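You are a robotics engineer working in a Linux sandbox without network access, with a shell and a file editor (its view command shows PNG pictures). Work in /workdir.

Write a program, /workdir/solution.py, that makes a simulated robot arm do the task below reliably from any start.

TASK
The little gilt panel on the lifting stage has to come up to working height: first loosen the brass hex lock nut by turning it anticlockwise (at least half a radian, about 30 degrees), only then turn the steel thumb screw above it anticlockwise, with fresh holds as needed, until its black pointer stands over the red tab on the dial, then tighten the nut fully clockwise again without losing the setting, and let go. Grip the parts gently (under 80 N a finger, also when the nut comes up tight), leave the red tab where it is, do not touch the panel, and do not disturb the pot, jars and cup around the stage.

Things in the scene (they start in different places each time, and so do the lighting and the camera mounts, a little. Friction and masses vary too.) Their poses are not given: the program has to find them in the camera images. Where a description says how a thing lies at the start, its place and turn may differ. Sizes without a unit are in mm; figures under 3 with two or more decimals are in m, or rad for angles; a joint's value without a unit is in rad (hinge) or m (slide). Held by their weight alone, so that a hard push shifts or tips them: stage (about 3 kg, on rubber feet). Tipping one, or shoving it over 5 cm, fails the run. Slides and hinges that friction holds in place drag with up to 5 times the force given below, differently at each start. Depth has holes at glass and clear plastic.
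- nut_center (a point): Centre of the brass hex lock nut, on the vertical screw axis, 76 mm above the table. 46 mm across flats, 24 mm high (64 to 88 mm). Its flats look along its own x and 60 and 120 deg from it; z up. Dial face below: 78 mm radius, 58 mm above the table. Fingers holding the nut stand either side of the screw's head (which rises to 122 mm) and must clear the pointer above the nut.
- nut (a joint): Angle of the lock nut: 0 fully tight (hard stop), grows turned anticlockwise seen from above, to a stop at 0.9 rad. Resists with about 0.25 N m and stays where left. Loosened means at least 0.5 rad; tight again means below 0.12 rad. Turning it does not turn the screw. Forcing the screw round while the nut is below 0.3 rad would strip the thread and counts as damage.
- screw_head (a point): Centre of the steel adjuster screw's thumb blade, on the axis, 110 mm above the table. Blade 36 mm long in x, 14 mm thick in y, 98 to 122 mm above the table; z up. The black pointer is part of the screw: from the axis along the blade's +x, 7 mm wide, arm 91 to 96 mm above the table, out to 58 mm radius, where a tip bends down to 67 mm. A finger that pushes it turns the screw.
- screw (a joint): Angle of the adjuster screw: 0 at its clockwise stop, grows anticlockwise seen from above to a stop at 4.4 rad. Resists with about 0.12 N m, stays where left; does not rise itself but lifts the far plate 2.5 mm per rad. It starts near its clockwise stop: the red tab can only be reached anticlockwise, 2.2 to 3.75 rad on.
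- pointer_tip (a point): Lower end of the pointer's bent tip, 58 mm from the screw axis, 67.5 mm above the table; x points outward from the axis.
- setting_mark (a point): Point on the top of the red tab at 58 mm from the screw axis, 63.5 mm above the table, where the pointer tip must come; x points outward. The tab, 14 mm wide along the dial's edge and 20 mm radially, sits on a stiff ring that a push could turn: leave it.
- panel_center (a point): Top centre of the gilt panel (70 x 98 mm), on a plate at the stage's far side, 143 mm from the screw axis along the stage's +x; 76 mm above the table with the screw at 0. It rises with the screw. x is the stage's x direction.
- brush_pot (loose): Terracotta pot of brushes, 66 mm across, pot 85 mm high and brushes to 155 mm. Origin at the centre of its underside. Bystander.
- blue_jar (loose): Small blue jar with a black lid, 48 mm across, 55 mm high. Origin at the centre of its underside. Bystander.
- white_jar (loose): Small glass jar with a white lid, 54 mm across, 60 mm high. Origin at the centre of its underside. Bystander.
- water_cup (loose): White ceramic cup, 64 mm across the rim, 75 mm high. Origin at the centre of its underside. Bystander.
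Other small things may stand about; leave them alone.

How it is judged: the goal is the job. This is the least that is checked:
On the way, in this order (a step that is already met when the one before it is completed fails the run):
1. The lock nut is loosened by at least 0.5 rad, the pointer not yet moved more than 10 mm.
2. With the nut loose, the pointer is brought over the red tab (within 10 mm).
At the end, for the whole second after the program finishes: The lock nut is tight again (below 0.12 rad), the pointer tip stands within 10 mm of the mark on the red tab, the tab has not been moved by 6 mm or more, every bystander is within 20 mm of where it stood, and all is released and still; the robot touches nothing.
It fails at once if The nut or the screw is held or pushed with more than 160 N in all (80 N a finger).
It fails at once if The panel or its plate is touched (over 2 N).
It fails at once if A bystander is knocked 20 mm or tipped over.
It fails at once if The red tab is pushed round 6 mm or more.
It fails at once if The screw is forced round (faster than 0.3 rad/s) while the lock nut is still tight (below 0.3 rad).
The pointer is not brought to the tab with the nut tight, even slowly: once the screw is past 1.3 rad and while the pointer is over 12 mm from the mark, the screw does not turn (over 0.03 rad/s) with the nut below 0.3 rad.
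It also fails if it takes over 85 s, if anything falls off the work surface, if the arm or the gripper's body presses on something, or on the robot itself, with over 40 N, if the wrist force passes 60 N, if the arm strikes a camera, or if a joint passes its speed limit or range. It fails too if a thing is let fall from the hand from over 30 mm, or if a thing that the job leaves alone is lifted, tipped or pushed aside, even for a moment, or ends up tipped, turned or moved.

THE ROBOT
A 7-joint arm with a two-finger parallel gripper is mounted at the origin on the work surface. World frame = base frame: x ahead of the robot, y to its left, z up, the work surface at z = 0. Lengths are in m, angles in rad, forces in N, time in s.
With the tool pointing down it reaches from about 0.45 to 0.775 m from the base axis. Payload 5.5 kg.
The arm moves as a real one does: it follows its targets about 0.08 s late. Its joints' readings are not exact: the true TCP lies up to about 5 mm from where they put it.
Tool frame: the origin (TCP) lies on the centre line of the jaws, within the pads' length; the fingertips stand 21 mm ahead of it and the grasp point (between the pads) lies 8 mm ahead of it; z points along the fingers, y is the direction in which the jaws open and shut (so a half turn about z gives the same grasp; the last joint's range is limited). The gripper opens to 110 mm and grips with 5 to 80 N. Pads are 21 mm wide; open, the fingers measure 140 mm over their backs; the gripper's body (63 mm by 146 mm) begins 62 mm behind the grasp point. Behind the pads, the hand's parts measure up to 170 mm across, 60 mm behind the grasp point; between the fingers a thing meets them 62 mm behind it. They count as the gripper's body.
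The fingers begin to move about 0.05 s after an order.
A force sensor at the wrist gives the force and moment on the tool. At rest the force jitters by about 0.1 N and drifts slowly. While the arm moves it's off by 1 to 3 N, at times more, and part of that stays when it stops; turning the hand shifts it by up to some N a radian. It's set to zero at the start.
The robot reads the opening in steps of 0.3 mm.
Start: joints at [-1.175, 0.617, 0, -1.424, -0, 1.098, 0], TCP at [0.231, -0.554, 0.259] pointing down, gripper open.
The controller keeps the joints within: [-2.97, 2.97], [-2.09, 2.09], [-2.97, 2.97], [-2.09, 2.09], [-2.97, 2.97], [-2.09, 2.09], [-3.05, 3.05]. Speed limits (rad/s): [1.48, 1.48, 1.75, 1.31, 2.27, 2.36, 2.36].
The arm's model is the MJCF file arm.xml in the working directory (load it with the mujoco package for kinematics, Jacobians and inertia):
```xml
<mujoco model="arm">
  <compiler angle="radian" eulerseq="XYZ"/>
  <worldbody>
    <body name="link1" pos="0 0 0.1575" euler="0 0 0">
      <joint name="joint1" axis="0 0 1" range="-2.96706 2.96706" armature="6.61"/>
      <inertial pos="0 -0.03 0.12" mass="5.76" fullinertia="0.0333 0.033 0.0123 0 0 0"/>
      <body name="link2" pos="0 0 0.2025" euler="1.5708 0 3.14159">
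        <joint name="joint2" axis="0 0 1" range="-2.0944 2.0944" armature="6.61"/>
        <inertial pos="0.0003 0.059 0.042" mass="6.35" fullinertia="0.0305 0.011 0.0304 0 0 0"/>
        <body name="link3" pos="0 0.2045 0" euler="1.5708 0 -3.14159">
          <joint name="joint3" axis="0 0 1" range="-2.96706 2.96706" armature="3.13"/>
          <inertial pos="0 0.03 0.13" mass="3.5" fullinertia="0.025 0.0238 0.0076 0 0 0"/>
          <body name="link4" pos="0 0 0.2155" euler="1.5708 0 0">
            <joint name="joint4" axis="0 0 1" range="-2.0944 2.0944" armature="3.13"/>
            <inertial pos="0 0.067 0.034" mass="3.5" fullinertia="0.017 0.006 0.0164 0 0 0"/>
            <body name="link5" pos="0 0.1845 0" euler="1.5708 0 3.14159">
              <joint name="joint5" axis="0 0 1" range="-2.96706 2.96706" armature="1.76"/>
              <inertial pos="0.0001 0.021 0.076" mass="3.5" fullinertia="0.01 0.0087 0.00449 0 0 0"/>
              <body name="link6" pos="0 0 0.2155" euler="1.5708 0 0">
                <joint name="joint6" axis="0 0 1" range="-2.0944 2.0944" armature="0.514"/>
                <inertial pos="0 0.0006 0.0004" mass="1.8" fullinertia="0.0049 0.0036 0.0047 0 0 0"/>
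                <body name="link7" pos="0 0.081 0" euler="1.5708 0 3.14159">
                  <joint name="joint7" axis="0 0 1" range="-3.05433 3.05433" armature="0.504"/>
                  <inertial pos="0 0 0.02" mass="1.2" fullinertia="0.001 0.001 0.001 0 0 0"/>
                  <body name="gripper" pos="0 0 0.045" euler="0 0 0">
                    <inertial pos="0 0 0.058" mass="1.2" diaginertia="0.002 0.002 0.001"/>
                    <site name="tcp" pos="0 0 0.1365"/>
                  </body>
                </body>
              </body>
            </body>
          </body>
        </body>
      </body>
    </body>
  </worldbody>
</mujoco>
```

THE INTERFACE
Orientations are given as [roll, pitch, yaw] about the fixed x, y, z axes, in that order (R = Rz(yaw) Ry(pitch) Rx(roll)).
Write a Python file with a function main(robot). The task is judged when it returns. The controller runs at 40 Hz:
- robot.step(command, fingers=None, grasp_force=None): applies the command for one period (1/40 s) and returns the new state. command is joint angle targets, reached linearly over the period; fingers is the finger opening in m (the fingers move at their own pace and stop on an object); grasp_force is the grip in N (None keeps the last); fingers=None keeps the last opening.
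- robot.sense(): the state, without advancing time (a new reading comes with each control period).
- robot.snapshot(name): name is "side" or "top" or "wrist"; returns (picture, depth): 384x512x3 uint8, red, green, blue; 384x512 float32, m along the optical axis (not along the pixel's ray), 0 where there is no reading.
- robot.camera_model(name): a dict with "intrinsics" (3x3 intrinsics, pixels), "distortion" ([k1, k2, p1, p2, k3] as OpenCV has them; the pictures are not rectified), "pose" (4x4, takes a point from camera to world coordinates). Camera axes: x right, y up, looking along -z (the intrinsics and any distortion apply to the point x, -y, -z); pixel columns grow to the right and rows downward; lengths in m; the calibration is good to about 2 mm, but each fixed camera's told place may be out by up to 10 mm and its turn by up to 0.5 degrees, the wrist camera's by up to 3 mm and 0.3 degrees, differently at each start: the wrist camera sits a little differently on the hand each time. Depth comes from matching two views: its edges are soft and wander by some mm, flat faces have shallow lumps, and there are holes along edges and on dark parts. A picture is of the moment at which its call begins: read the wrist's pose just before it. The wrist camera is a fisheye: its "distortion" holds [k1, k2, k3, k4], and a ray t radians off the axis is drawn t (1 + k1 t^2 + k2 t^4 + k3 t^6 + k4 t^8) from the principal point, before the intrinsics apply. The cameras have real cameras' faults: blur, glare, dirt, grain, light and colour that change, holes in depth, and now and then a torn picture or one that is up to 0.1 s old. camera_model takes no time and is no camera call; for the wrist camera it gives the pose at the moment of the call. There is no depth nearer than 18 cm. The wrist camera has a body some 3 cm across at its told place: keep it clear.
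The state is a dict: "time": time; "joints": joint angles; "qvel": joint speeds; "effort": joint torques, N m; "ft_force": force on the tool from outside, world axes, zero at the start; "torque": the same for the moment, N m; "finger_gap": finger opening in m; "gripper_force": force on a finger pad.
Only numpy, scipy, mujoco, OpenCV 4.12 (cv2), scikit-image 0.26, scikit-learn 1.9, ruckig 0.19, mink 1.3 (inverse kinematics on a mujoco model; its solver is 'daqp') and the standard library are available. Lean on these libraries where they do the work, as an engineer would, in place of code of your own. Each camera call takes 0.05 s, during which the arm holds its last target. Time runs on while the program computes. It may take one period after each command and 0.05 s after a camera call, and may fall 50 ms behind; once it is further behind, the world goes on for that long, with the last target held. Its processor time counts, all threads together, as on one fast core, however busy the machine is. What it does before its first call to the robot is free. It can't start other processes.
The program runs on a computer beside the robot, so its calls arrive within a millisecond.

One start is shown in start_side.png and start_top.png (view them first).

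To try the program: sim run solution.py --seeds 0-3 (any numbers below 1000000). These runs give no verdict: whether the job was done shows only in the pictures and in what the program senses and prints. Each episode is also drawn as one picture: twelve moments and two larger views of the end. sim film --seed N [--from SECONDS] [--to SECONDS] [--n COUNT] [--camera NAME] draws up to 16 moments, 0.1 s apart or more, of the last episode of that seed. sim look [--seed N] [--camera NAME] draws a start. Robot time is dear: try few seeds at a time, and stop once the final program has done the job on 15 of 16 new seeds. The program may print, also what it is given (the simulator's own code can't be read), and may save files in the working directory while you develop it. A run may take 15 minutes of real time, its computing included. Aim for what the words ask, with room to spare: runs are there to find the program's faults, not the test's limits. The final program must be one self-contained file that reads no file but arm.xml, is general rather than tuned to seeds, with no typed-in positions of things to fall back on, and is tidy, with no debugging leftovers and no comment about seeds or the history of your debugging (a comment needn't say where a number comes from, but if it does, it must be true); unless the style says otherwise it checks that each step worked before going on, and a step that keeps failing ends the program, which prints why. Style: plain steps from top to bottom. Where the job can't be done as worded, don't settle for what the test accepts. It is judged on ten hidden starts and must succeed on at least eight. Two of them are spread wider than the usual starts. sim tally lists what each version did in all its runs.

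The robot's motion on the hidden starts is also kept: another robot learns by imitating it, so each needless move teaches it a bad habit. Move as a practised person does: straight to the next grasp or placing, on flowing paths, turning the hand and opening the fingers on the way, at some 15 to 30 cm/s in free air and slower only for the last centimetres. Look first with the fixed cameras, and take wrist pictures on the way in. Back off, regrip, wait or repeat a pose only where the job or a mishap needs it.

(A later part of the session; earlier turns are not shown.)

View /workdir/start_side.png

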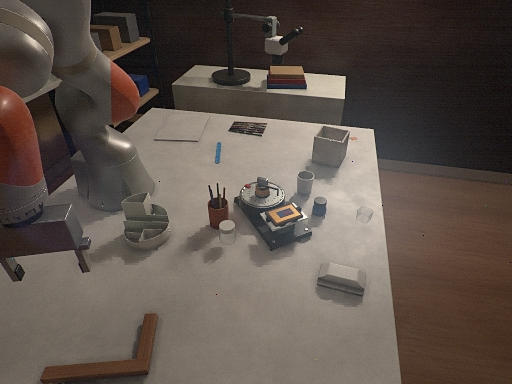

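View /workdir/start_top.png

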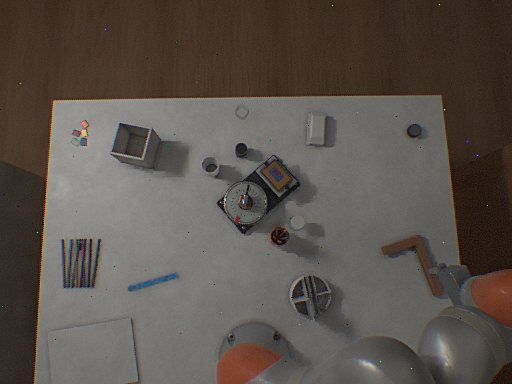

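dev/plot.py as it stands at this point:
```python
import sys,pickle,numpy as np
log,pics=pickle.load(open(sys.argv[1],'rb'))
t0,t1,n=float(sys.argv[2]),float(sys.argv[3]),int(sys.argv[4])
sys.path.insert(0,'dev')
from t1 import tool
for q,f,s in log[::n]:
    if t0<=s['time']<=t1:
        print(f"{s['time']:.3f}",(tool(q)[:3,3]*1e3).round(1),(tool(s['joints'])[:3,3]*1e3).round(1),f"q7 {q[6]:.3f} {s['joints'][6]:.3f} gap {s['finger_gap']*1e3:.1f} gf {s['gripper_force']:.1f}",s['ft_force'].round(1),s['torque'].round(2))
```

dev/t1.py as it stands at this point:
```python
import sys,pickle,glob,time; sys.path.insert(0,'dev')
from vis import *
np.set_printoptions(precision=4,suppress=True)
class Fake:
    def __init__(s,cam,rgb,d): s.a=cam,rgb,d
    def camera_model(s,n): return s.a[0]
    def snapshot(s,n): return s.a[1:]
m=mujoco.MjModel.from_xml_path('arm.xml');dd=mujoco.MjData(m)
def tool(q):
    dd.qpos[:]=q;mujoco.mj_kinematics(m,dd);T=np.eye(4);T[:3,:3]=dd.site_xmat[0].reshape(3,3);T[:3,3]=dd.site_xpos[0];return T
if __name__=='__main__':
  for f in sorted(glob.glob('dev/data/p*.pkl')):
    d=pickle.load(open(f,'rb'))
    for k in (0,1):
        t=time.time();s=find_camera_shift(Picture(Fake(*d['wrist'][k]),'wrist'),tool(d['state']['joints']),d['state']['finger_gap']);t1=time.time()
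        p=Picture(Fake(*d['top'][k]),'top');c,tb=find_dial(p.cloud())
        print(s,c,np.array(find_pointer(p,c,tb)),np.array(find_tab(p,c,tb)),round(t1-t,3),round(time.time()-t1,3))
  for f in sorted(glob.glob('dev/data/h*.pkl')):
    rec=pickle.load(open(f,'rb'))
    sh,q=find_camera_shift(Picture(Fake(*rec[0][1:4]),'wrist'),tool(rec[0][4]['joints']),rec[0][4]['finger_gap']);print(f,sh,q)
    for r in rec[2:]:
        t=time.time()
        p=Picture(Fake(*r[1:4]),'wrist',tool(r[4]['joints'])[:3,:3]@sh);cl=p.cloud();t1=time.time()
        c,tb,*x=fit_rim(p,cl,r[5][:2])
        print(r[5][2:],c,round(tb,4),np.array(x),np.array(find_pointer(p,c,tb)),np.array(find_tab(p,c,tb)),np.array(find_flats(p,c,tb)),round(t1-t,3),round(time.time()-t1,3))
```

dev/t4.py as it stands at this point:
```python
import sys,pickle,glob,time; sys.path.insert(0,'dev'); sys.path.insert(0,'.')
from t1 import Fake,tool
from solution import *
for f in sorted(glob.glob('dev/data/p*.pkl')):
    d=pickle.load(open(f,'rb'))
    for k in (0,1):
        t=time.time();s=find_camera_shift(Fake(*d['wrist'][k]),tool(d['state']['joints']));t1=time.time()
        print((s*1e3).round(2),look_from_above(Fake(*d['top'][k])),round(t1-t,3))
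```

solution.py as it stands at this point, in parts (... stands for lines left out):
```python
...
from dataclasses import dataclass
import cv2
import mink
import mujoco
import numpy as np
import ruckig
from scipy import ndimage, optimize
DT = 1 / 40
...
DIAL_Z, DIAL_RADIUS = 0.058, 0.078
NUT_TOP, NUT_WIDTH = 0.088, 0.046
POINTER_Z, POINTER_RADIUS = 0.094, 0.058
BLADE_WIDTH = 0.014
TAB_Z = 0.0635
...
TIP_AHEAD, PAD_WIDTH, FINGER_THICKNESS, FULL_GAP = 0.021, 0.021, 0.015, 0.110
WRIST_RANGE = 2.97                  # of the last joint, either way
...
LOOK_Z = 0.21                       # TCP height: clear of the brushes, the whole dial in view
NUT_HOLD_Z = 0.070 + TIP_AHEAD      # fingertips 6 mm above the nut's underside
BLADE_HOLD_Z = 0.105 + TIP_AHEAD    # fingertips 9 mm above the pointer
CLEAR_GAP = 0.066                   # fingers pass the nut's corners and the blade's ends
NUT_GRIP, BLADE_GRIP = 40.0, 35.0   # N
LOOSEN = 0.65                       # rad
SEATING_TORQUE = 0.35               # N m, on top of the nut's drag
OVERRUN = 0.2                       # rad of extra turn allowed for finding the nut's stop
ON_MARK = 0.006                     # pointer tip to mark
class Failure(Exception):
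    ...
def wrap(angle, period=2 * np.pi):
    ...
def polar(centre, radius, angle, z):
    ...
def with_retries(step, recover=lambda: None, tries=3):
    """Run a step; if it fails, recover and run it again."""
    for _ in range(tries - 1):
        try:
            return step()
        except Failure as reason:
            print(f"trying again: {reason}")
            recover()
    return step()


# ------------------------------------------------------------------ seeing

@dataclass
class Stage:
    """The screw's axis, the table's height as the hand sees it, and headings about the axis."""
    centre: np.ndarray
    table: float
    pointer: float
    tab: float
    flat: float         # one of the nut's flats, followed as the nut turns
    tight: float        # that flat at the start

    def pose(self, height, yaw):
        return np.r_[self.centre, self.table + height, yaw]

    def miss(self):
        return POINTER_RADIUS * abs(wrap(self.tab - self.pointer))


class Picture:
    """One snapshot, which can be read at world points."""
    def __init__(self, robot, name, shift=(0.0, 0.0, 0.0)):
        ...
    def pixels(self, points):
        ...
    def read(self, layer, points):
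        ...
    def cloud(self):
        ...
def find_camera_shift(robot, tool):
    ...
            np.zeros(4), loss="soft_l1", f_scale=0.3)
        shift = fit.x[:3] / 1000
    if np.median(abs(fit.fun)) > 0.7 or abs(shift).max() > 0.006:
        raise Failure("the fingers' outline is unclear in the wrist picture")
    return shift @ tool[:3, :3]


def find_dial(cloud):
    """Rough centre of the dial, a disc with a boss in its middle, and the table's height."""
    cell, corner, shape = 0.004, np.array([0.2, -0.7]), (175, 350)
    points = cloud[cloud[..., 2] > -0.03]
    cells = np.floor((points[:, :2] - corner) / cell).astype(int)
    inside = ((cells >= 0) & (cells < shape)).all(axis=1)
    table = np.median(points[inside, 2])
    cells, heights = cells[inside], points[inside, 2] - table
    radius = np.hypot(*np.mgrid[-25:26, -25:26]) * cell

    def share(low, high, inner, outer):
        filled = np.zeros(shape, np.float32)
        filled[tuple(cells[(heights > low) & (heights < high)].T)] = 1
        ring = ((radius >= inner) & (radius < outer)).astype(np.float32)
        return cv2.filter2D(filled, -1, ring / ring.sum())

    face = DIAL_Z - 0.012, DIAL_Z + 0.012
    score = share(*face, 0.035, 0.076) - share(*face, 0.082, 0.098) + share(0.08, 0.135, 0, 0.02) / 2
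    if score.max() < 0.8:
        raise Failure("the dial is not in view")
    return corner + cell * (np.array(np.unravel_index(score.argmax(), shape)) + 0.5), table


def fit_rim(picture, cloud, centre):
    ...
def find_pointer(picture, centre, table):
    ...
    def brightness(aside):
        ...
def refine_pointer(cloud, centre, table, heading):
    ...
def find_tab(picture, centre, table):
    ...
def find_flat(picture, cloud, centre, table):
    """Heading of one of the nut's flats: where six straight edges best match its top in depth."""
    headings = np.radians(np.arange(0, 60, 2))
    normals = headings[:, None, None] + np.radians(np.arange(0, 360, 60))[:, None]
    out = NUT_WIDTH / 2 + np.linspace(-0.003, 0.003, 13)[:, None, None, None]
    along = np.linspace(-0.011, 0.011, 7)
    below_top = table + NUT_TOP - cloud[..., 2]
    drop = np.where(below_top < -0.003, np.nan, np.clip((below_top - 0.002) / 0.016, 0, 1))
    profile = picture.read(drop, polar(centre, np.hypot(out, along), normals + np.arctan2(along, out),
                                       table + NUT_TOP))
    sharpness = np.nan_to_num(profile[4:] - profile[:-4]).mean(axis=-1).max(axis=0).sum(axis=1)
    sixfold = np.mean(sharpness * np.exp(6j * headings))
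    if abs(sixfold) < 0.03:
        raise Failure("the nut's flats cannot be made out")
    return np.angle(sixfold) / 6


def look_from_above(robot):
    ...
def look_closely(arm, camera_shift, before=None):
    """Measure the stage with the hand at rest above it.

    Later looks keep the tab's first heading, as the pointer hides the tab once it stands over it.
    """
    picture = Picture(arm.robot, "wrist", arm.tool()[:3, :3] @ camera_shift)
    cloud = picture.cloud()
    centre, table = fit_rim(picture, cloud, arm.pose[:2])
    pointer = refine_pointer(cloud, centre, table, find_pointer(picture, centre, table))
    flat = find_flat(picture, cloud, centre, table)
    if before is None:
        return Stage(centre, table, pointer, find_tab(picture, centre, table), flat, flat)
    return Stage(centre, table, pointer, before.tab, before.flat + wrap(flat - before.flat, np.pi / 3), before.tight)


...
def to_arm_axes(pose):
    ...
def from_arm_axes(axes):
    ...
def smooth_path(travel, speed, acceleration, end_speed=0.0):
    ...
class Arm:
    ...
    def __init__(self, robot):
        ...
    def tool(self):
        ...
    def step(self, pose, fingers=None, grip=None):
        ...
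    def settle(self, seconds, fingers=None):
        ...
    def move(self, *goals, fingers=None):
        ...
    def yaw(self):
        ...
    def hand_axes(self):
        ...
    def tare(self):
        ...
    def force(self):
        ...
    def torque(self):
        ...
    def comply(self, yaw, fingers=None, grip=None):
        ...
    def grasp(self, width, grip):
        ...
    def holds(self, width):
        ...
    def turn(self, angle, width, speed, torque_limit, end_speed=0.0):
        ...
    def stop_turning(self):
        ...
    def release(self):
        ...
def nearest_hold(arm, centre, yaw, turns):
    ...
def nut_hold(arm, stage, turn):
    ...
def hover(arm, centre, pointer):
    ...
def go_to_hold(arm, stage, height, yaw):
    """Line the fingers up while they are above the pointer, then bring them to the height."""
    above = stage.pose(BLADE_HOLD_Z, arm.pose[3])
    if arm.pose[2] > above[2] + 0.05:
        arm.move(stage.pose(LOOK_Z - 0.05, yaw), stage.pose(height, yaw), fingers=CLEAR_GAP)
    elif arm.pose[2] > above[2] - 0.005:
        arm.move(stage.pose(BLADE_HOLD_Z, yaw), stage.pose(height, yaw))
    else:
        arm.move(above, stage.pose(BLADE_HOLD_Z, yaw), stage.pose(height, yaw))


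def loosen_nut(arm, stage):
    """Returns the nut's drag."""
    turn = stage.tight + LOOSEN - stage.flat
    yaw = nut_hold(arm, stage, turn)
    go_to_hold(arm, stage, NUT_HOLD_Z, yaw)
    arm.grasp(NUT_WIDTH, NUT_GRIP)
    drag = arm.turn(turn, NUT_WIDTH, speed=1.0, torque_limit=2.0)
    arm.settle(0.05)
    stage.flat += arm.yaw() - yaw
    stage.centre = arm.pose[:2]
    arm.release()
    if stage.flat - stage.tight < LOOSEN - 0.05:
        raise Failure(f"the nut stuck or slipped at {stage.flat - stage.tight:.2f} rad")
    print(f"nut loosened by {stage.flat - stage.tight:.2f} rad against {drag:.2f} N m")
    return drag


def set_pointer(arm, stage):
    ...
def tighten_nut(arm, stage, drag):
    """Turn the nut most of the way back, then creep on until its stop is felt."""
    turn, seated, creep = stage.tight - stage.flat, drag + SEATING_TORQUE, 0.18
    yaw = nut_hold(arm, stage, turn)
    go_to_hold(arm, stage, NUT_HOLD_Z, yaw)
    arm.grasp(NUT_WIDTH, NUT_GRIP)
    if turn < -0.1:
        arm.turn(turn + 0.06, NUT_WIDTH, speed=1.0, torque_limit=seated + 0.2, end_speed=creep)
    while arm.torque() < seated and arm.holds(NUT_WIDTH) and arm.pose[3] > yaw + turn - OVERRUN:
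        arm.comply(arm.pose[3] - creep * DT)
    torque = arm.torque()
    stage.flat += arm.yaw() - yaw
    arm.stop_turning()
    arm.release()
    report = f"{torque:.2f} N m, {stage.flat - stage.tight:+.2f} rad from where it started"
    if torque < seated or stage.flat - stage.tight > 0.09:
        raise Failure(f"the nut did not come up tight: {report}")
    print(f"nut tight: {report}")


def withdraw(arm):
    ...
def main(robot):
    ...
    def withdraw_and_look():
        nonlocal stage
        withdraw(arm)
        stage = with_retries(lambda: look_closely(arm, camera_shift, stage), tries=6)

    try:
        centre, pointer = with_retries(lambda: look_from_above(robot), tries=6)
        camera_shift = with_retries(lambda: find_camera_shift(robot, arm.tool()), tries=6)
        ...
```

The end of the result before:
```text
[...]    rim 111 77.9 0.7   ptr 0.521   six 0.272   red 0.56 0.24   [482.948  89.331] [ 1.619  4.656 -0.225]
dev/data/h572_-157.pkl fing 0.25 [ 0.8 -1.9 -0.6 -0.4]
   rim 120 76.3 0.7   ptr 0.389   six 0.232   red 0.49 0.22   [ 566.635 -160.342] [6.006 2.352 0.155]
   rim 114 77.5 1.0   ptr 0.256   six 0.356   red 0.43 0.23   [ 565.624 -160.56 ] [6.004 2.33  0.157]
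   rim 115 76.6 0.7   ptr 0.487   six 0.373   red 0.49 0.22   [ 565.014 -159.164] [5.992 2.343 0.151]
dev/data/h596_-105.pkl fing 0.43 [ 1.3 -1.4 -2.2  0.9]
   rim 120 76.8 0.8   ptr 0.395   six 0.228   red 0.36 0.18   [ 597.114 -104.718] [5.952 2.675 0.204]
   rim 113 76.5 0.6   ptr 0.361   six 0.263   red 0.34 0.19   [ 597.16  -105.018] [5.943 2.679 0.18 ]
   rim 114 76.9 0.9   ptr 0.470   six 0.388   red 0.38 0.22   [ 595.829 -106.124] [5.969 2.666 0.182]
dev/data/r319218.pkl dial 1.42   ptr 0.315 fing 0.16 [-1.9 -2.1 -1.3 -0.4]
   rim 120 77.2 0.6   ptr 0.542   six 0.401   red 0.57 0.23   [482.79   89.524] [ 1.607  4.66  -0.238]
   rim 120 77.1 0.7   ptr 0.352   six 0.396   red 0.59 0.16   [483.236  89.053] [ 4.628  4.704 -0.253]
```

```bash
cd /workdir; python - <<'E'
s=open('solution.py').read()
a=s.index("    above = stage.pose(BLADE_HOLD_Z"); b=s.index("def loosen_nut")
s=s[:a]+'''    if arm.pose[2] > LOOK_Z - 0.02:
        line_up = [stage.pose(LOOK_Z - 0.05, yaw)]
    else:
        line_up = [stage.pose(BLADE_HOLD_Z, arm.pose[3]), stage.pose(BLADE_HOLD_Z, yaw)]
    arm.move(*line_up, stage.pose(height, yaw), fingers=CLEAR_GAP)


'''+s[b:]
s=s.replace("abs(sixfold) < 0.03","abs(sixfold) < 0.08")
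open('solution.py','w').write(s)
E
cat > dev/summ.py <<'E'
import sys,pickle,glob,numpy as np
for f in sys.argv[1:]:
    log,pics=pickle.load(open(f,'rb'))
    gf=np.array([s['gripper_force'] for _,_,s in log]); t=np.array([s['time'] for *_,s in log])
    print(f,'max gf %.1f'%gf.max(),'stalls',[(round(t[i],2),round(d,3)) for i,d in enumerate(np.diff(t)) if d>.03],'q7 %.2f %.2f'%(min(q[6] for q,*_ in log),max(q[6] for q,*_ in log)))
    on=np.diff(np.r_[0,gf>3,0].astype(int))
    for a,b in zip(np.where(on==1)[0],np.where(on==-1)[0]):
        S=[s for *_,s in log[a:b]]; g=[s['finger_gap']*1e3 for s in S]; tz=np.array([s['torque'][2] for s in S])-log[a-2][2]['torque'][2]
        print('   %.2f-%.2f gap first %.1f max %.1f last %.1f  tz first %.2f min %.2f max %.2f'%(t[a],t[b-1],g[1],max(g[1:]),g[-1],tz[1],tz.min(),tz.max()),'release dF',(S[-1]['ft_force']-log[b+1][2]['ft_force']).round(1))
E
rm dev/data/r*; cat solution.py dev/tail.py > dev/logged.py; sim run dev/logged.py --seeds 2-5 | sed 's/np.float64//g'; python dev/summ.py dev/data/r*
```

```text
seed 2: ran (15.0 s)
  peaks (forces smoothed over 0.04 s; joint_speed as a share of its limit): {'wrist_N': 8.97, 'joint_speed': 0.67}
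  printed:
    shift [-2.1 -0.   0.5]
    2.75 Stage(centre=array([ 0.56644821, -0.16087773]), table=(0.004848720236768904), pointer=(5.991645090426635), tab=(2.3474678439323733), flat=(0.1611077928765428), tight=(0.1611077928765428))
    nut loosened by 0.65 rad against 1.03 N m
    screw turned by 2.64 rad against 0.22 N m
    nut tight: 1.49 N m, -0.05 rad from where it started
    13.7 Stage(centre=array([ 0.56718106, -0.1589216 ]), table=(0.004760161389396438), pointer=(2.354280739982085), tab=(2.3474678439323733), flat=(0.12198105552741179), tight=(0.1611077928765428))
    pointer 0.4 mm from the mark
    done
    /workdir/dev/data/r334154.pkl
seed 3: ran (17.2 s)
  peaks (forces smoothed over 0.04 s; joint_speed as a share of its limit): {'wrist_N': 5.5, 'joint_speed': 0.84}
  printed:
    shift [ 0.2 -0.4  2.3]
    2.42 Stage(centre=array([ 0.46075943, -0.20190786]), table=(0.0018929055747929843), pointer=(0.4089143310956976), tab=(3.8440876775175106), flat=(0.04863741042946407), tight=(0.04863741042946407))
    nut loosened by 0.65 rad against 1.03 N m
    screw turned by 3.43 rad against 0.15 N m
    nut tight: 1.64 N m, -0.02 rad from where it started
    15.9 Stage(centre=array([ 0.46047138, -0.20173707]), table=(0.0019066190261771906), pointer=(3.8237824221261865), tab=(3.8440876775175106), flat=(0.08665410131952989), tight=(0.04863741042946407))
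    pointer 1.2 mm from the mark
    done
    /workdir/dev/data/r346718.pkl
seed 4: ran (18.92 s)
  peaks (forces smoothed over 0.04 s; joint_speed as a share of its limit): {'wrist_N': 7.99, 'joint_speed': 0.84}
  printed:
    shift [ 0.3 -0.3 -1.5]
    3.35 Stage(centre=array([0.56964944, 0.01801268]), table=(0.0034270253555995153), pointer=(0.14253707808227267), tab=(3.3641221332190705), flat=(-0.07364053731973688), tight=(-0.07364053731973688))
    nut loosened by 0.65 rad against 0.52 N m
    screw turned by 1.61 rad against 0.22 N m
    screw turned by 1.61 rad against 0.20 N m
    nut tight: 1.04 N m, -0.03 rad from where it started
    17.62 Stage(centre=array([0.56983397, 0.01779945]), table=(0.0034370821536520643), pointer=(3.3785617862470674), tab=(3.3641221332190705), flat=(-0.12214395770717623), tight=(-0.07364053731973688))
    pointer 0.8 mm from the mark
    done
    /workdir/dev/data/r321094.pkl
seed 5: ran (19.52 s)
  peaks (forces smoothed over 0.04 s; joint_speed as a share of its limit): {'wrist_N': 6.41, 'joint_speed': 0.84}
  printed:
    shift [ 2.1  0.1 -0.7]
    3.55 Stage(centre=array([0.54437582, 0.06578425]), table=(0.004274462035877273), pointer=(5.961923647664535), tab=(3.1066860685499065), flat=(-0.48942490435411484), tight=(-0.48942490435411484))
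    nut loosened by 0.65 rad against 1.07 N m
    screw turned by 1.71 rad against 0.31 N m
    screw turned by 1.71 rad against 0.29 N m
    nut tight: 1.43 N m, -0.04 rad from where it started
    18.23 Stage(centre=array([0.54598124, 0.06575545]), table=(0.00431956961814816), pointer=(3.089991646425909), tab=(3.1066860685499065), flat=(-0.4976680237095519), tight=(-0.48942490435411484))
    pointer 1.0 mm from the mark
    done
    /workdir/dev/data/r331248.pkl
seed 2 drawn, picture: /workdir/pics/film_14_2.png
seed 3 drawn, picture: /workdir/pics/film_14_3.png
seed 4 drawn, picture: /workdir/pics/film_14_4.png
seed 5 drawn, picture: /workdir/pics/film_14_5.png
4 run
dev/data/r321094.pkl max gf 40.2 stalls [(np.float64(3.3), np.float64(0.075))] q7 -1.72 1.42
   4.95-6.15 gap first 45.8 max 45.8 last 45.8  tz first 0.06 min -0.52 max 0.07 release dF [-0.5  1.8 -1.2]
   7.30-8.97 gap first 13.8 max 13.8 last 13.8  tz first -0.09 min -0.23 max -0.09 release dF [-3.7  1.2 -0.4]
   11.47-13.18 gap first 13.8 max 13.8 last 13.8  tz first -0.09 min -0.22 max -0.02 release dF [-1.   2.2 -0.3]
   14.53-16.15 gap first 45.8 max 45.8 last 45.8  tz first 0.05 min 0.04 max 1.43 release dF [-0.6 -1.7  0.3]
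dev/data/r331248.pkl max gf 40.4 stalls [(np.float64(3.5), np.float64(0.075))] q7 -1.27 1.87
   5.17-6.35 gap first 45.8 max 45.8 last 45.8  tz first 0.37 min -1.09 max 0.40 release dF [ 0.8  2.6 -1.1]
   7.40-9.15 gap first 13.8 max 13.8 last 13.8  tz first 0.06 min -0.33 max 0.07 release dF [-3.   3.2 -0.8]
   11.68-13.43 gap first 13.8 max 13.8 last 13.8  tz first -0.01 min -0.31 max 0.00 release dF [-0.2  1.8 -0.4]
   15.10-16.75 gap first 45.8 max 45.8 last 45.8  tz first 0.25 min 0.24 max 1.72 release dF [ 1.   2.9 -1.1]
dev/data/r334154.pkl max gf 40.2 stalls [(np.float64(2.7), np.float64(0.075))] q7 -2.66 0.41
   4.35-5.55 gap first 45.8 max 45.8 last 45.8  tz first -0.35 min -1.05 max -0.10 release dF [ 0.2  4.  -0.1]
   7.08-9.40 gap first 13.8 max 13.8 last 13.8  tz first 0.08 min -0.24 max 0.09 release dF [-5.  -1.4 -1.2]
   10.50-12.22 gap first 45.8 max 45.8 last 45.8  tz first -0.46 min -0.46 max 1.49 release dF [-1.  -0.8 -1.5]
dev/data/r346718.pkl max gf 40.2 stalls [(np.float64(2.38), np.float64(0.075))] q7 -1.63 2.32
   4.08-5.28 gap first 45.8 max 45.8 last 45.8  tz first 0.17 min -1.03 max 0.17 release dF [-2.3  1.8 -0.1]
   8.47-11.30 gap first 13.8 max 13.8 last 13.8  tz first -0.07 min -0.18 max -0.07 release dF [-0.1 -2.6  0. ]
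   12.88-14.43 gap first 45.8 max 45.8 last 45.8  tz first 0.15 min 0.14 max 1.71 release dF [0.3 1.3 0.6]
```

```bash
cd /workdir; python dev/plot.py dev/data/r346718.pkl 3.9 5.4 2 | cut -c1-6,48-; echo; python dev/plot.py dev/data/r321094.pkl 14.3 16.3 2| cut -c1-6,48-; sim film --seed 3 --from 3.5 --to 15.5 --n 16 --camera wrist
```

```text
3.925 2.9] q7 -0.985 -0.985 gap 55.8 gf 0.0 [-2.6 -0.1 -0.2] [-0.    0.02 -0.  ]
3.975 2.9] q7 -0.985 -0.985 gap 53.8 gf 0.0 [-2.7 -0.3 -0.2] [-0.    0.03 -0.  ]
4.025 2.9] q7 -0.985 -0.985 gap 50.5 gf 0.0 [-2.8 -0.3 -0.2] [ 0.    0.03 -0.01]
4.075 2.9] q7 -0.985 -0.985 gap 46.6 gf 3.4 [-3.7  2.5  2. ] [0.95 0.46 0.02]
4.125 2.9] q7 -0.985 -0.985 gap 45.8 gf 40.0 [-5.7  3.   3.8] [0.52 0.52 0.15]
4.175 2.9] q7 -0.986 -0.985 gap 45.8 gf 40.0 [-5.1  2.7  2. ] [0.49 0.42 0.14]
4.225 2.9] q7 -0.990 -0.986 gap 45.8 gf 40.0 [-4.5  2.4  0.4] [ 0.42  0.32 -0.02]
4.275 2.9] q7 -1.001 -0.988 gap 45.8 gf 39.9 [-3.7  2.3 -0.6] [ 0.41  0.21 -0.95]
4.325 2.9] q7 -1.021 -0.996 gap 45.8 gf 39.9 [-3.6  2.2 -1.3] [ 0.44  0.15 -1.02]
4.375 2.9] q7 -1.051 -1.013 gap 45.8 gf 39.9 [-3.6  1.9 -0.8] [ 0.4   0.13 -1.03]
4.425 2.9] q7 -1.091 -1.038 gap 45.8 gf 39.9 [-3.7  2.2 -0.7] [ 0.38  0.14 -1.03]
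4.475 2.9] q7 -1.137 -1.073 gap 45.8 gf 39.9 [-3.9  2.5 -0.2] [ 0.37  0.16 -1.04]
4.525 2.9] q7 -1.186 -1.115 gap 45.8 gf 39.9 [-4.   2.4 -0.4] [ 0.36  0.18 -1.03]
4.575 2.9] q7 -1.235 -1.162 gap 45.8 gf 39.9 [-4.2  2.2 -0.2] [ 0.34  0.19 -1.03]
4.625 2.9] q7 -1.285 -1.211 gap 45.8 gf 39.9 [-4.8  2.2 -0.2] [ 0.31  0.21 -1.04]
4.675 2.9] q7 -1.335 -1.260 gap 45.8 gf 39.9 [-4.3  1.8 -0.3] [ 0.28  0.23 -1.03]
4.725 2.9] q7 -1.384 -1.310 gap 45.8 gf 39.9 [-4.5  2.  -0.6] [ 0.25  0.24 -1.03]
4.775 2.9] q7 -1.434 -1.359 gap 45.8 gf 39.9 [-5.2  1.3 -0.6] [ 0.24  0.26 -1.04]
4.825 2.9] q7 -1.483 -1.409 gap 45.8 gf 39.9 [-5.1  1.9 -0.5] [ 0.21  0.29 -1.04]
4.875 2.9] q7 -1.529 -1.458 gap 45.8 gf 39.9 [-4.9  2.  -0.5] [ 0.2   0.3  -1.03]
4.925 2.9] q7 -1.569 -1.505 gap 45.8 gf 39.9 [-4.8  0.9 -0.8] [ 0.16  0.32 -1.02]
4.975 2.9] q7 -1.599 -1.547 gap 45.8 gf 39.9 [-5.8  0.9  0. ] [ 0.12  0.31 -1.03]
5.025 2.9] q7 -1.619 -1.581 gap 45.8 gf 39.9 [-4.7  0.4 -0.3] [ 0.1   0.3  -1.02]
5.075 2.9] q7 -1.630 -1.606 gap 45.8 gf 39.9 [-4.4 -0.1  0. ] [ 0.08  0.29 -1.02]
5.125 2.9] q7 -1.634 -1.622 gap 45.8 gf 39.9 [-4.8  0.2 -0.1] [ 0.06  0.28 -1.02]
5.175 2.9] q7 -1.635 -1.630 gap 45.8 gf 39.9 [-5.1  0.1 -0.3] [ 0.06  0.27 -1.02]
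5.225 2.9] q7 -1.635 -1.633 gap 45.8 gf 39.9 [-5.1  0.1 -0.4] [ 0.05  0.25 -1.02]
5.275 2.9] q7 -1.635 -1.634 gap 45.8 gf 39.9 [-4.9  0.4 -0.5] [ 0.05  0.26 -1.03]
5.325 3. ] q7 -1.635 -1.634 gap 54.9 gf 0.0 [-2.6 -1.4 -0.3] [-0.02  0.02 -0.02]
5.375 3. ] q7 -1.635 -1.635 gap 62.1 gf 0.0 [-2.9 -1.5 -0.4] [-0.01  0.03 -0.01]

14.325q7 -0.020 -0.020 gap 57.1 gf 0.0 [ 4.7 -1.6 -0.2] [-0.04 -0.15 -0.05]
14.375q7 -0.020 -0.020 gap 55.2 gf 0.0 [ 4.7 -1.5 -0.1] [-0.04 -0.14 -0.06]
14.425q7 -0.020 -0.020 gap 52.2 gf 0.0 [ 4.7 -1.6  0.1] [-0.04 -0.15 -0.05]
14.475q7 -0.020 -0.020 gap 48.6 gf 0.0 [ 4.8 -1.6  0.1] [-0.04 -0.16 -0.05]
14.525q7 -0.020 -0.020 gap 45.8 gf 40.0 [4.4 1.1 1.1] [ 0.18 -0.08  0.01]
14.575q7 -0.020 -0.020 gap 45.8 gf 40.0 [4.4 0.2 0.4] [ 0.25 -0.1  -0.01]
14.625q7 -0.018 -0.020 gap 45.8 gf 40.0 [4.5 0.1 0.5] [ 0.23 -0.1   0.04]
14.675q7 -0.012 -0.019 gap 45.8 gf 40.0 [4.4 0.1 0.4] [ 0.21 -0.1   0.44]
14.725q7 0.003 -0.014 gap 45.8 gf 40.0 [ 4.4 -0.2  0.2] [ 0.19 -0.1   0.44]
14.775q7 0.027 -0.002 gap 45.8 gf 40.0 [ 4.5 -0.8  0.4] [ 0.17 -0.1   0.45]
14.825q7 0.061 0.018 gap 45.8 gf 40.0 [ 4.5 -1.1  0.3] [ 0.18 -0.1   0.45]
14.875q7 0.103 0.047 gap 45.8 gf 40.0 [ 4.7 -0.6 -0.2] [ 0.16 -0.09  0.45]
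14.925q7 0.150 0.084 gap 45.8 gf 40.0 [ 4.3 -0.9  0.1] [ 0.15 -0.09  0.45]
14.975q7 0.199 0.128 gap 45.8 gf 40.0 [ 3.9 -0.9  0.2] [ 0.14 -0.08  0.45]
15.025q7 0.247 0.175 gap 45.8 gf 40.0 [ 3.9 -1.7  0.2] [ 0.13 -0.06  0.46]
15.075q7 0.296 0.223 gap 45.8 gf 40.0 [ 2.7 -1.5 -0.1] [ 0.12 -0.05  0.46]
15.125q7 0.345 0.272 gap 45.8 gf 40.0 [ 3.5 -1.1  0. ] [ 0.11 -0.05  0.46]
15.175q7 0.394 0.321 gap 45.8 gf 40.0 [ 2.9 -1.5 -0.4] [ 0.11 -0.02  0.47]
15.225q7 0.440 0.369 gap 45.8 gf 40.0 [ 2.7 -2.2  0.5] [ 0.11 -0.01  0.47]
15.275q7 0.482 0.417 gap 45.8 gf 40.0 [ 2.3 -2.9  1.1] [0.09 0.   0.47]
15.325q7 0.514 0.460 gap 45.8 gf 40.0 [ 2.5 -2.3  0.3] [0.09 0.01 0.46]
15.375q7 0.538 0.496 gap 45.8 gf 40.0 [ 2.  -2.5  0.9] [0.09 0.02 0.47]
15.425q7 0.553 0.524 gap 45.8 gf 40.0 [ 1.5 -2.1  1.2] [0.08 0.02 0.45]
15.475q7 0.564 0.543 gap 45.8 gf 40.0 [ 1.3 -2.1  0.8] [0.08 0.02 0.46]
15.525q7 0.573 0.557 gap 45.8 gf 40.0 [ 1.4 -2.6  0.6] [0.08 0.01 0.46]
15.575q7 0.582 0.568 gap 45.8 gf 40.0 [ 1.3 -2.5  0.5] [0.08 0.01 0.46]
15.625q7 0.591 0.577 gap 45.8 gf 40.0 [ 1.  -2.4  0.6] [0.08 0.02 0.46]
15.675q7 0.600 0.586 gap 45.8 gf 40.0 [ 1.2 -2.6  0.8] [0.07 0.01 0.47]
15.725q7 0.609 0.595 gap 45.8 gf 40.0 [ 1.2 -2.7  0.8] [0.08 0.02 0.47]
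15.775q7 0.618 0.604 gap 45.8 gf 40.0 [ 1.2 -2.6  0.7] [0.08 0.01 0.46]
15.825q7 0.627 0.613 gap 45.8 gf 40.0 [ 0.9 -2.5  0.3] [0.07 0.   0.46]
15.875q7 0.636 0.622 gap 45.8 gf 40.0 [ 1.3 -2.7  0.7] [0.07 0.01 0.47]
15.925q7 0.645 0.631 gap 45.8 gf 40.0 [ 1.2 -2.8  0.4] [ 0.07 -0.01  0.47]
15.975q7 0.654 0.640 gap 45.8 gf 40.0 [ 0.9 -2.4  0.1] [ 0.07 -0.01  0.47]
16.025q7 0.663 0.649 gap 45.8 gf 40.0 [ 0.7 -2.8 -0.1] [ 0.07 -0.01  0.46]
16.075q7 0.672 0.658 gap 45.8 gf 40.1 [ 0.6 -2.9  0.2] [ 0.06 -0.    0.65]
16.125q7 0.663 0.667 gap 45.8 gf 40.2 [ 1.  -2.9 -0.3] [-0.02 -0.02  1.31]
16.175q7 0.663 0.666 gap 48.9 gf 0.0 [ 1.2 -1.6  0.1] [-0.04 -0.03 -0.02]
16.225q7 0.663 0.664 gap 59.3 gf 0.0 [ 1.5 -1.2  0.1] [-0.03 -0.05 -0.01]
16.275q7 0.663 0.663 gap 66.8 gf 0.0 [ 1.6 -1.4 -0.3] [-0.03 -0.06 -0.02]
picture: /workdir/pics/part_0_3.png
```

View /workdir/pics/part_0_3.png

```bash
cd /workdir; cat > dev/near.py <<'E'
import sys,pickle,glob; sys.path.insert(0,'dev'); sys.path.insert(0,'.')
from t1 import Fake,tool
from solution import *
for f in sorted(glob.glob('dev/data/r*.pkl')):
    rec=pickle.load(open(f,'rb'))[1]; w=[r for r in rec if r[0]=='wrist']; out=[]
    for r in w[1:]:
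        T=tool(r[4]['joints']);p=Picture(Fake(*r[1:4]),'wrist');cl=p.cloud();c,tb=fit_rim(p,cl,T[:2,3])
        d=np.linalg.norm(cl[...,:2]-c,axis=-1);z=cl[...,2]-tb
        s=(z>.1)&(z<.165)&(d>.07); out.append(np.sort(d[s])[10].round(3) if s.sum()>10 else None)
    print(f,out)
E
python dev/near.py
```

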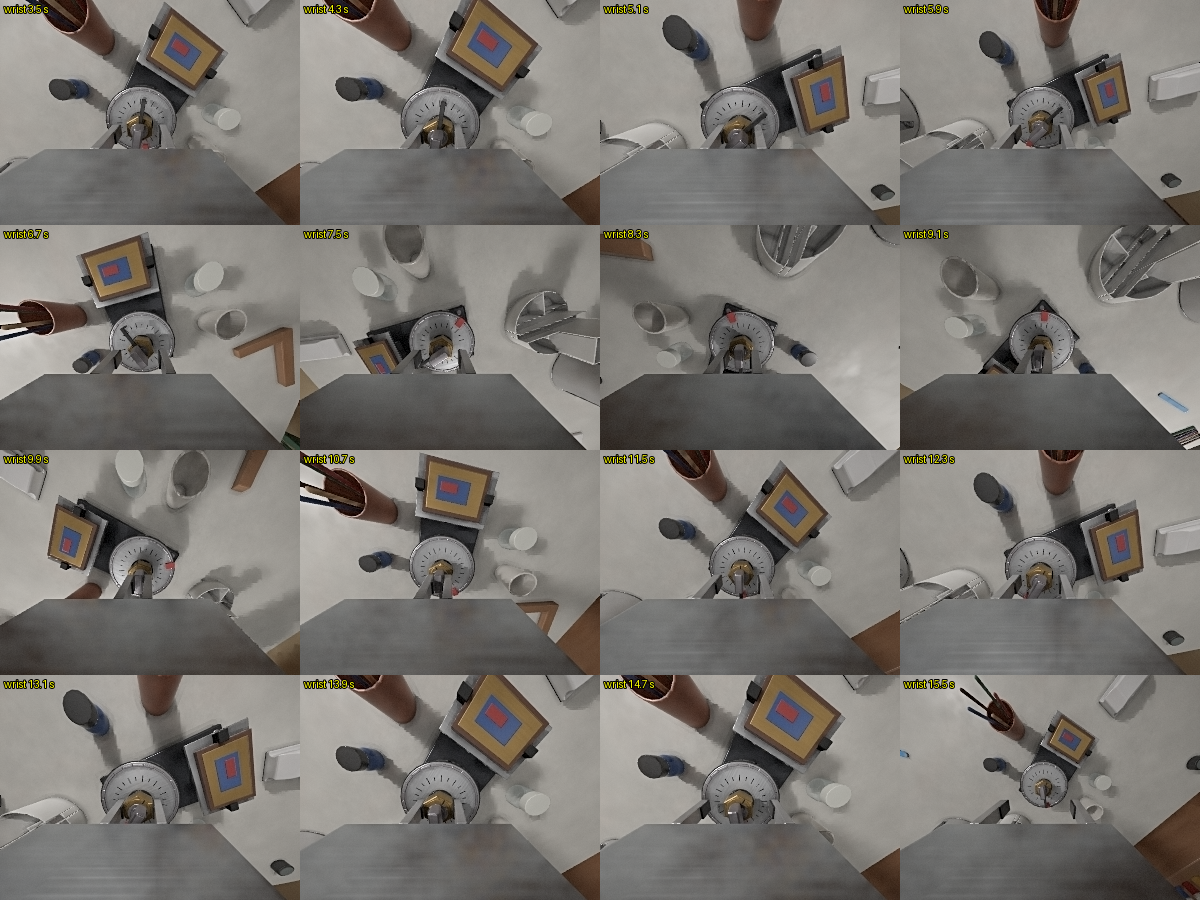

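```text
dev/data/r321094.pkl [np.float64(0.093), np.float64(0.094)]
dev/data/r331248.pkl [np.float64(0.08), np.float64(0.08)]
dev/data/r334154.pkl [np.float64(0.09), np.float64(0.076)]
dev/data/r346718.pkl [np.float64(0.081), np.float64(0.088)]
```

```bash
cd /workdir; python - <<'E'
s=open('solution.py').read()
def rep(a,b):
    global s
    assert s.count(a)==1,a
    s=s.replace(a,b)
rep('''    flat: float         # one of the nut's flats, followed as the nut turns
    tight: float        # that flat at the start
''','''    flat: float             # any one of the nut's flats
    loosened: float = 0.0   # how far the hand has turned the nut from tight
''')
rep('''    def miss(self):''','''    def nut_turned(self, angle):
        self.flat += angle
        self.loosened += angle

    def miss(self):''')
rep("find_tab(picture, centre, table), flat, flat)","find_tab(picture, centre, table), flat)")
rep("before.tab, before.flat + wrap(flat - before.flat, np.pi / 3), before.tight)","before.tab, flat, before.loosened)")
rep("turn = stage.tight + LOOSEN - stage.flat","turn = LOOSEN - stage.loosened")
rep("turn, seated, creep = stage.tight - stage.flat,","turn, seated, creep = -stage.loosened,")
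s=s.replace("stage.flat += arm.yaw() - yaw","stage.nut_turned(arm.yaw() - yaw)").replace("stage.flat - stage.tight","stage.loosened")
rep('''    print(f"nut tight: {report}")
''','''    stage.loosened = 0.0
    print(f"nut tight: {report}")
''')
rep('''def find_dial(cloud):''','''def calibrate_wrist_camera(arm):
    """The told place is good to 3 mm, which will do if the fingers cannot be made out."""
    try:
        return with_retries(lambda: find_camera_shift(arm.robot, arm.tool()))
    except Failure as reason:
        print(f"using the wrist camera's told place: {reason}")
        return np.zeros(3)


def find_dial(cloud):''')
rep("with_retries(lambda: find_camera_shift(robot, arm.tool()), tries=6)","calibrate_wrist_camera(arm)")
open('solution.py','w').write(s)
E
cat > dev/fault.py <<'E'

_lc=look_closely; _sp=set_pointer; _n=[0,0]
def look_closely(*a):
    s=_lc(*a); _n[0]+=1
    if _n[0]==1: s.flat-=0.3
    return s
def set_pointer(arm,stage):
    _n[1]+=1; d=0.25*(_n[1]==1)
    stage.tab-=d; _sp(arm,stage); stage.tab+=d
E
rm dev/data/r*; cat solution.py dev/fault.py dev/tail.py > dev/faulty.py; sim run dev/faulty.py --seeds 6 | sed 's/np.float64//g'; python dev/summ.py dev/data/r*
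python - <<'E'
import sys,pickle,glob; sys.path.insert(0,'dev'); sys.path.insert(0,'.')
from t1 import Fake
from solution import *
for f in sorted(glob.glob('dev/data/p*.pkl')):
    p=Picture(Fake(*pickle.load(open(f,'rb'))['top'][0]),'top');cl=p.cloud();c,tb=find_dial(cl)
    d=np.linalg.norm(cl[...,:2]-c,axis=-1);z=cl[...,2]-tb
    print(np.sort(d[(z>.1)&(z<.2)&(d>.065)])[:4].round(3))
E
```

```text
seed 6: ran (29.57 s)
  peaks (forces smoothed over 0.04 s; joint_speed as a share of its limit): {'wrist_N': 7.24, 'joint_speed': 0.84}
  printed:
    shift [-0.3  0.5  2.7]
    2.92 Stage(centre=array([ 0.55520383, -0.09953607]), table=(0.004145069517210408), pointer=(0.19799010754608354), tab=(3.4077553645189287), flat=(-0.5535990069985743), loosened=0.0)
    trying again: no sound grip: fingers 50.2 mm apart on a part 46 mm wide
    6.05 Stage(centre=array([ 0.55473619, -0.09957984]), table=(0.004121845792751537), pointer=(0.19638290287075894), tab=(3.4077553645189287), flat=(-0.30927083459351273), loosened=0.0)
    nut loosened by 0.65 rad against 0.80 N m
    screw turned by 2.96 rad against 0.34 N m
    nut tight: 1.31 N m, -0.01 rad from where it started
    18.85 Stage(centre=array([ 0.55451411, -0.09935022]), table=(0.0041793957623941155), pointer=(3.1526059755374813), tab=(3.4077553645189287), flat=(-0.28828718998404196), loosened=0.0)
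    pointer 14.8 mm from the mark
    nut loosened by 0.65 rad against 0.84 N m
    screw turned by 0.25 rad against 0.12 N m
    nut tight: 1.27 N m, -0.00 rad from where it started
    28.27 Stage(centre=array([ 0.55520132, -0.09846158]), table=(0.004078498031860993), pointer=(3.4044653811101813), tab=(3.4077553645189287), flat=(-0.3114898857005343), loosened=0.0)
    pointer 0.2 mm from the mark
    done
    /workdir/dev/data/r356646.pkl
seed 6 drawn, picture: /workdir/pics/film_15_6.png
1 run
dev/data/r356646.pkl max gf 40.6 stalls [(np.float64(2.88), np.float64(0.075)), (np.float64(6.0), np.float64(0.075)), (np.float64(18.8), np.float64(0.075))] q7 -1.06 2.77
   4.47-4.58 gap first 50.2 max 50.2 last 50.2  tz first 0.44 min 0.23 max 0.44 release dF [-0.1 -0.7 -0.3]
   7.65-8.85 gap first 46.1 max 46.1 last 46.1  tz first 0.46 min -0.91 max 0.46 release dF [-2.   3.2 -0.4]
   11.97-14.50 gap first 13.8 max 13.8 last 13.8  tz first -0.09 min -0.38 max -0.09 release dF [-1.6 -3.6 -0.9]
   15.85-17.38 gap first 46.1 max 46.1 last 46.1  tz first 0.40 min 0.13 max 1.36 release dF [ 0.2  1.4 -0.6]
   20.48-21.65 gap first 45.8 max 45.8 last 45.8  tz first -0.11 min -0.91 max -0.11 release dF [ 0.6  2.6 -0.1]
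   22.90-23.70 gap first 13.8 max 13.8 last 13.8  tz first -0.06 min -0.17 max -0.06 release dF [-0.2  3.  -0.2]
   25.32-26.80 gap first 45.8 max 45.8 last 45.8  tz first -0.18 min -0.18 max 1.36 release dF [ 0.7  1.2 -1.2]
[0.189 0.381 0.387 0.388]
[0.356 0.357 0.358 0.358]
[0.323 0.324 0.324 0.325]
[0.476 0.492 0.493 0.493]
[0.465 0.465 0.466 0.466]
[0.392 0.394 0.396 0.404]
```

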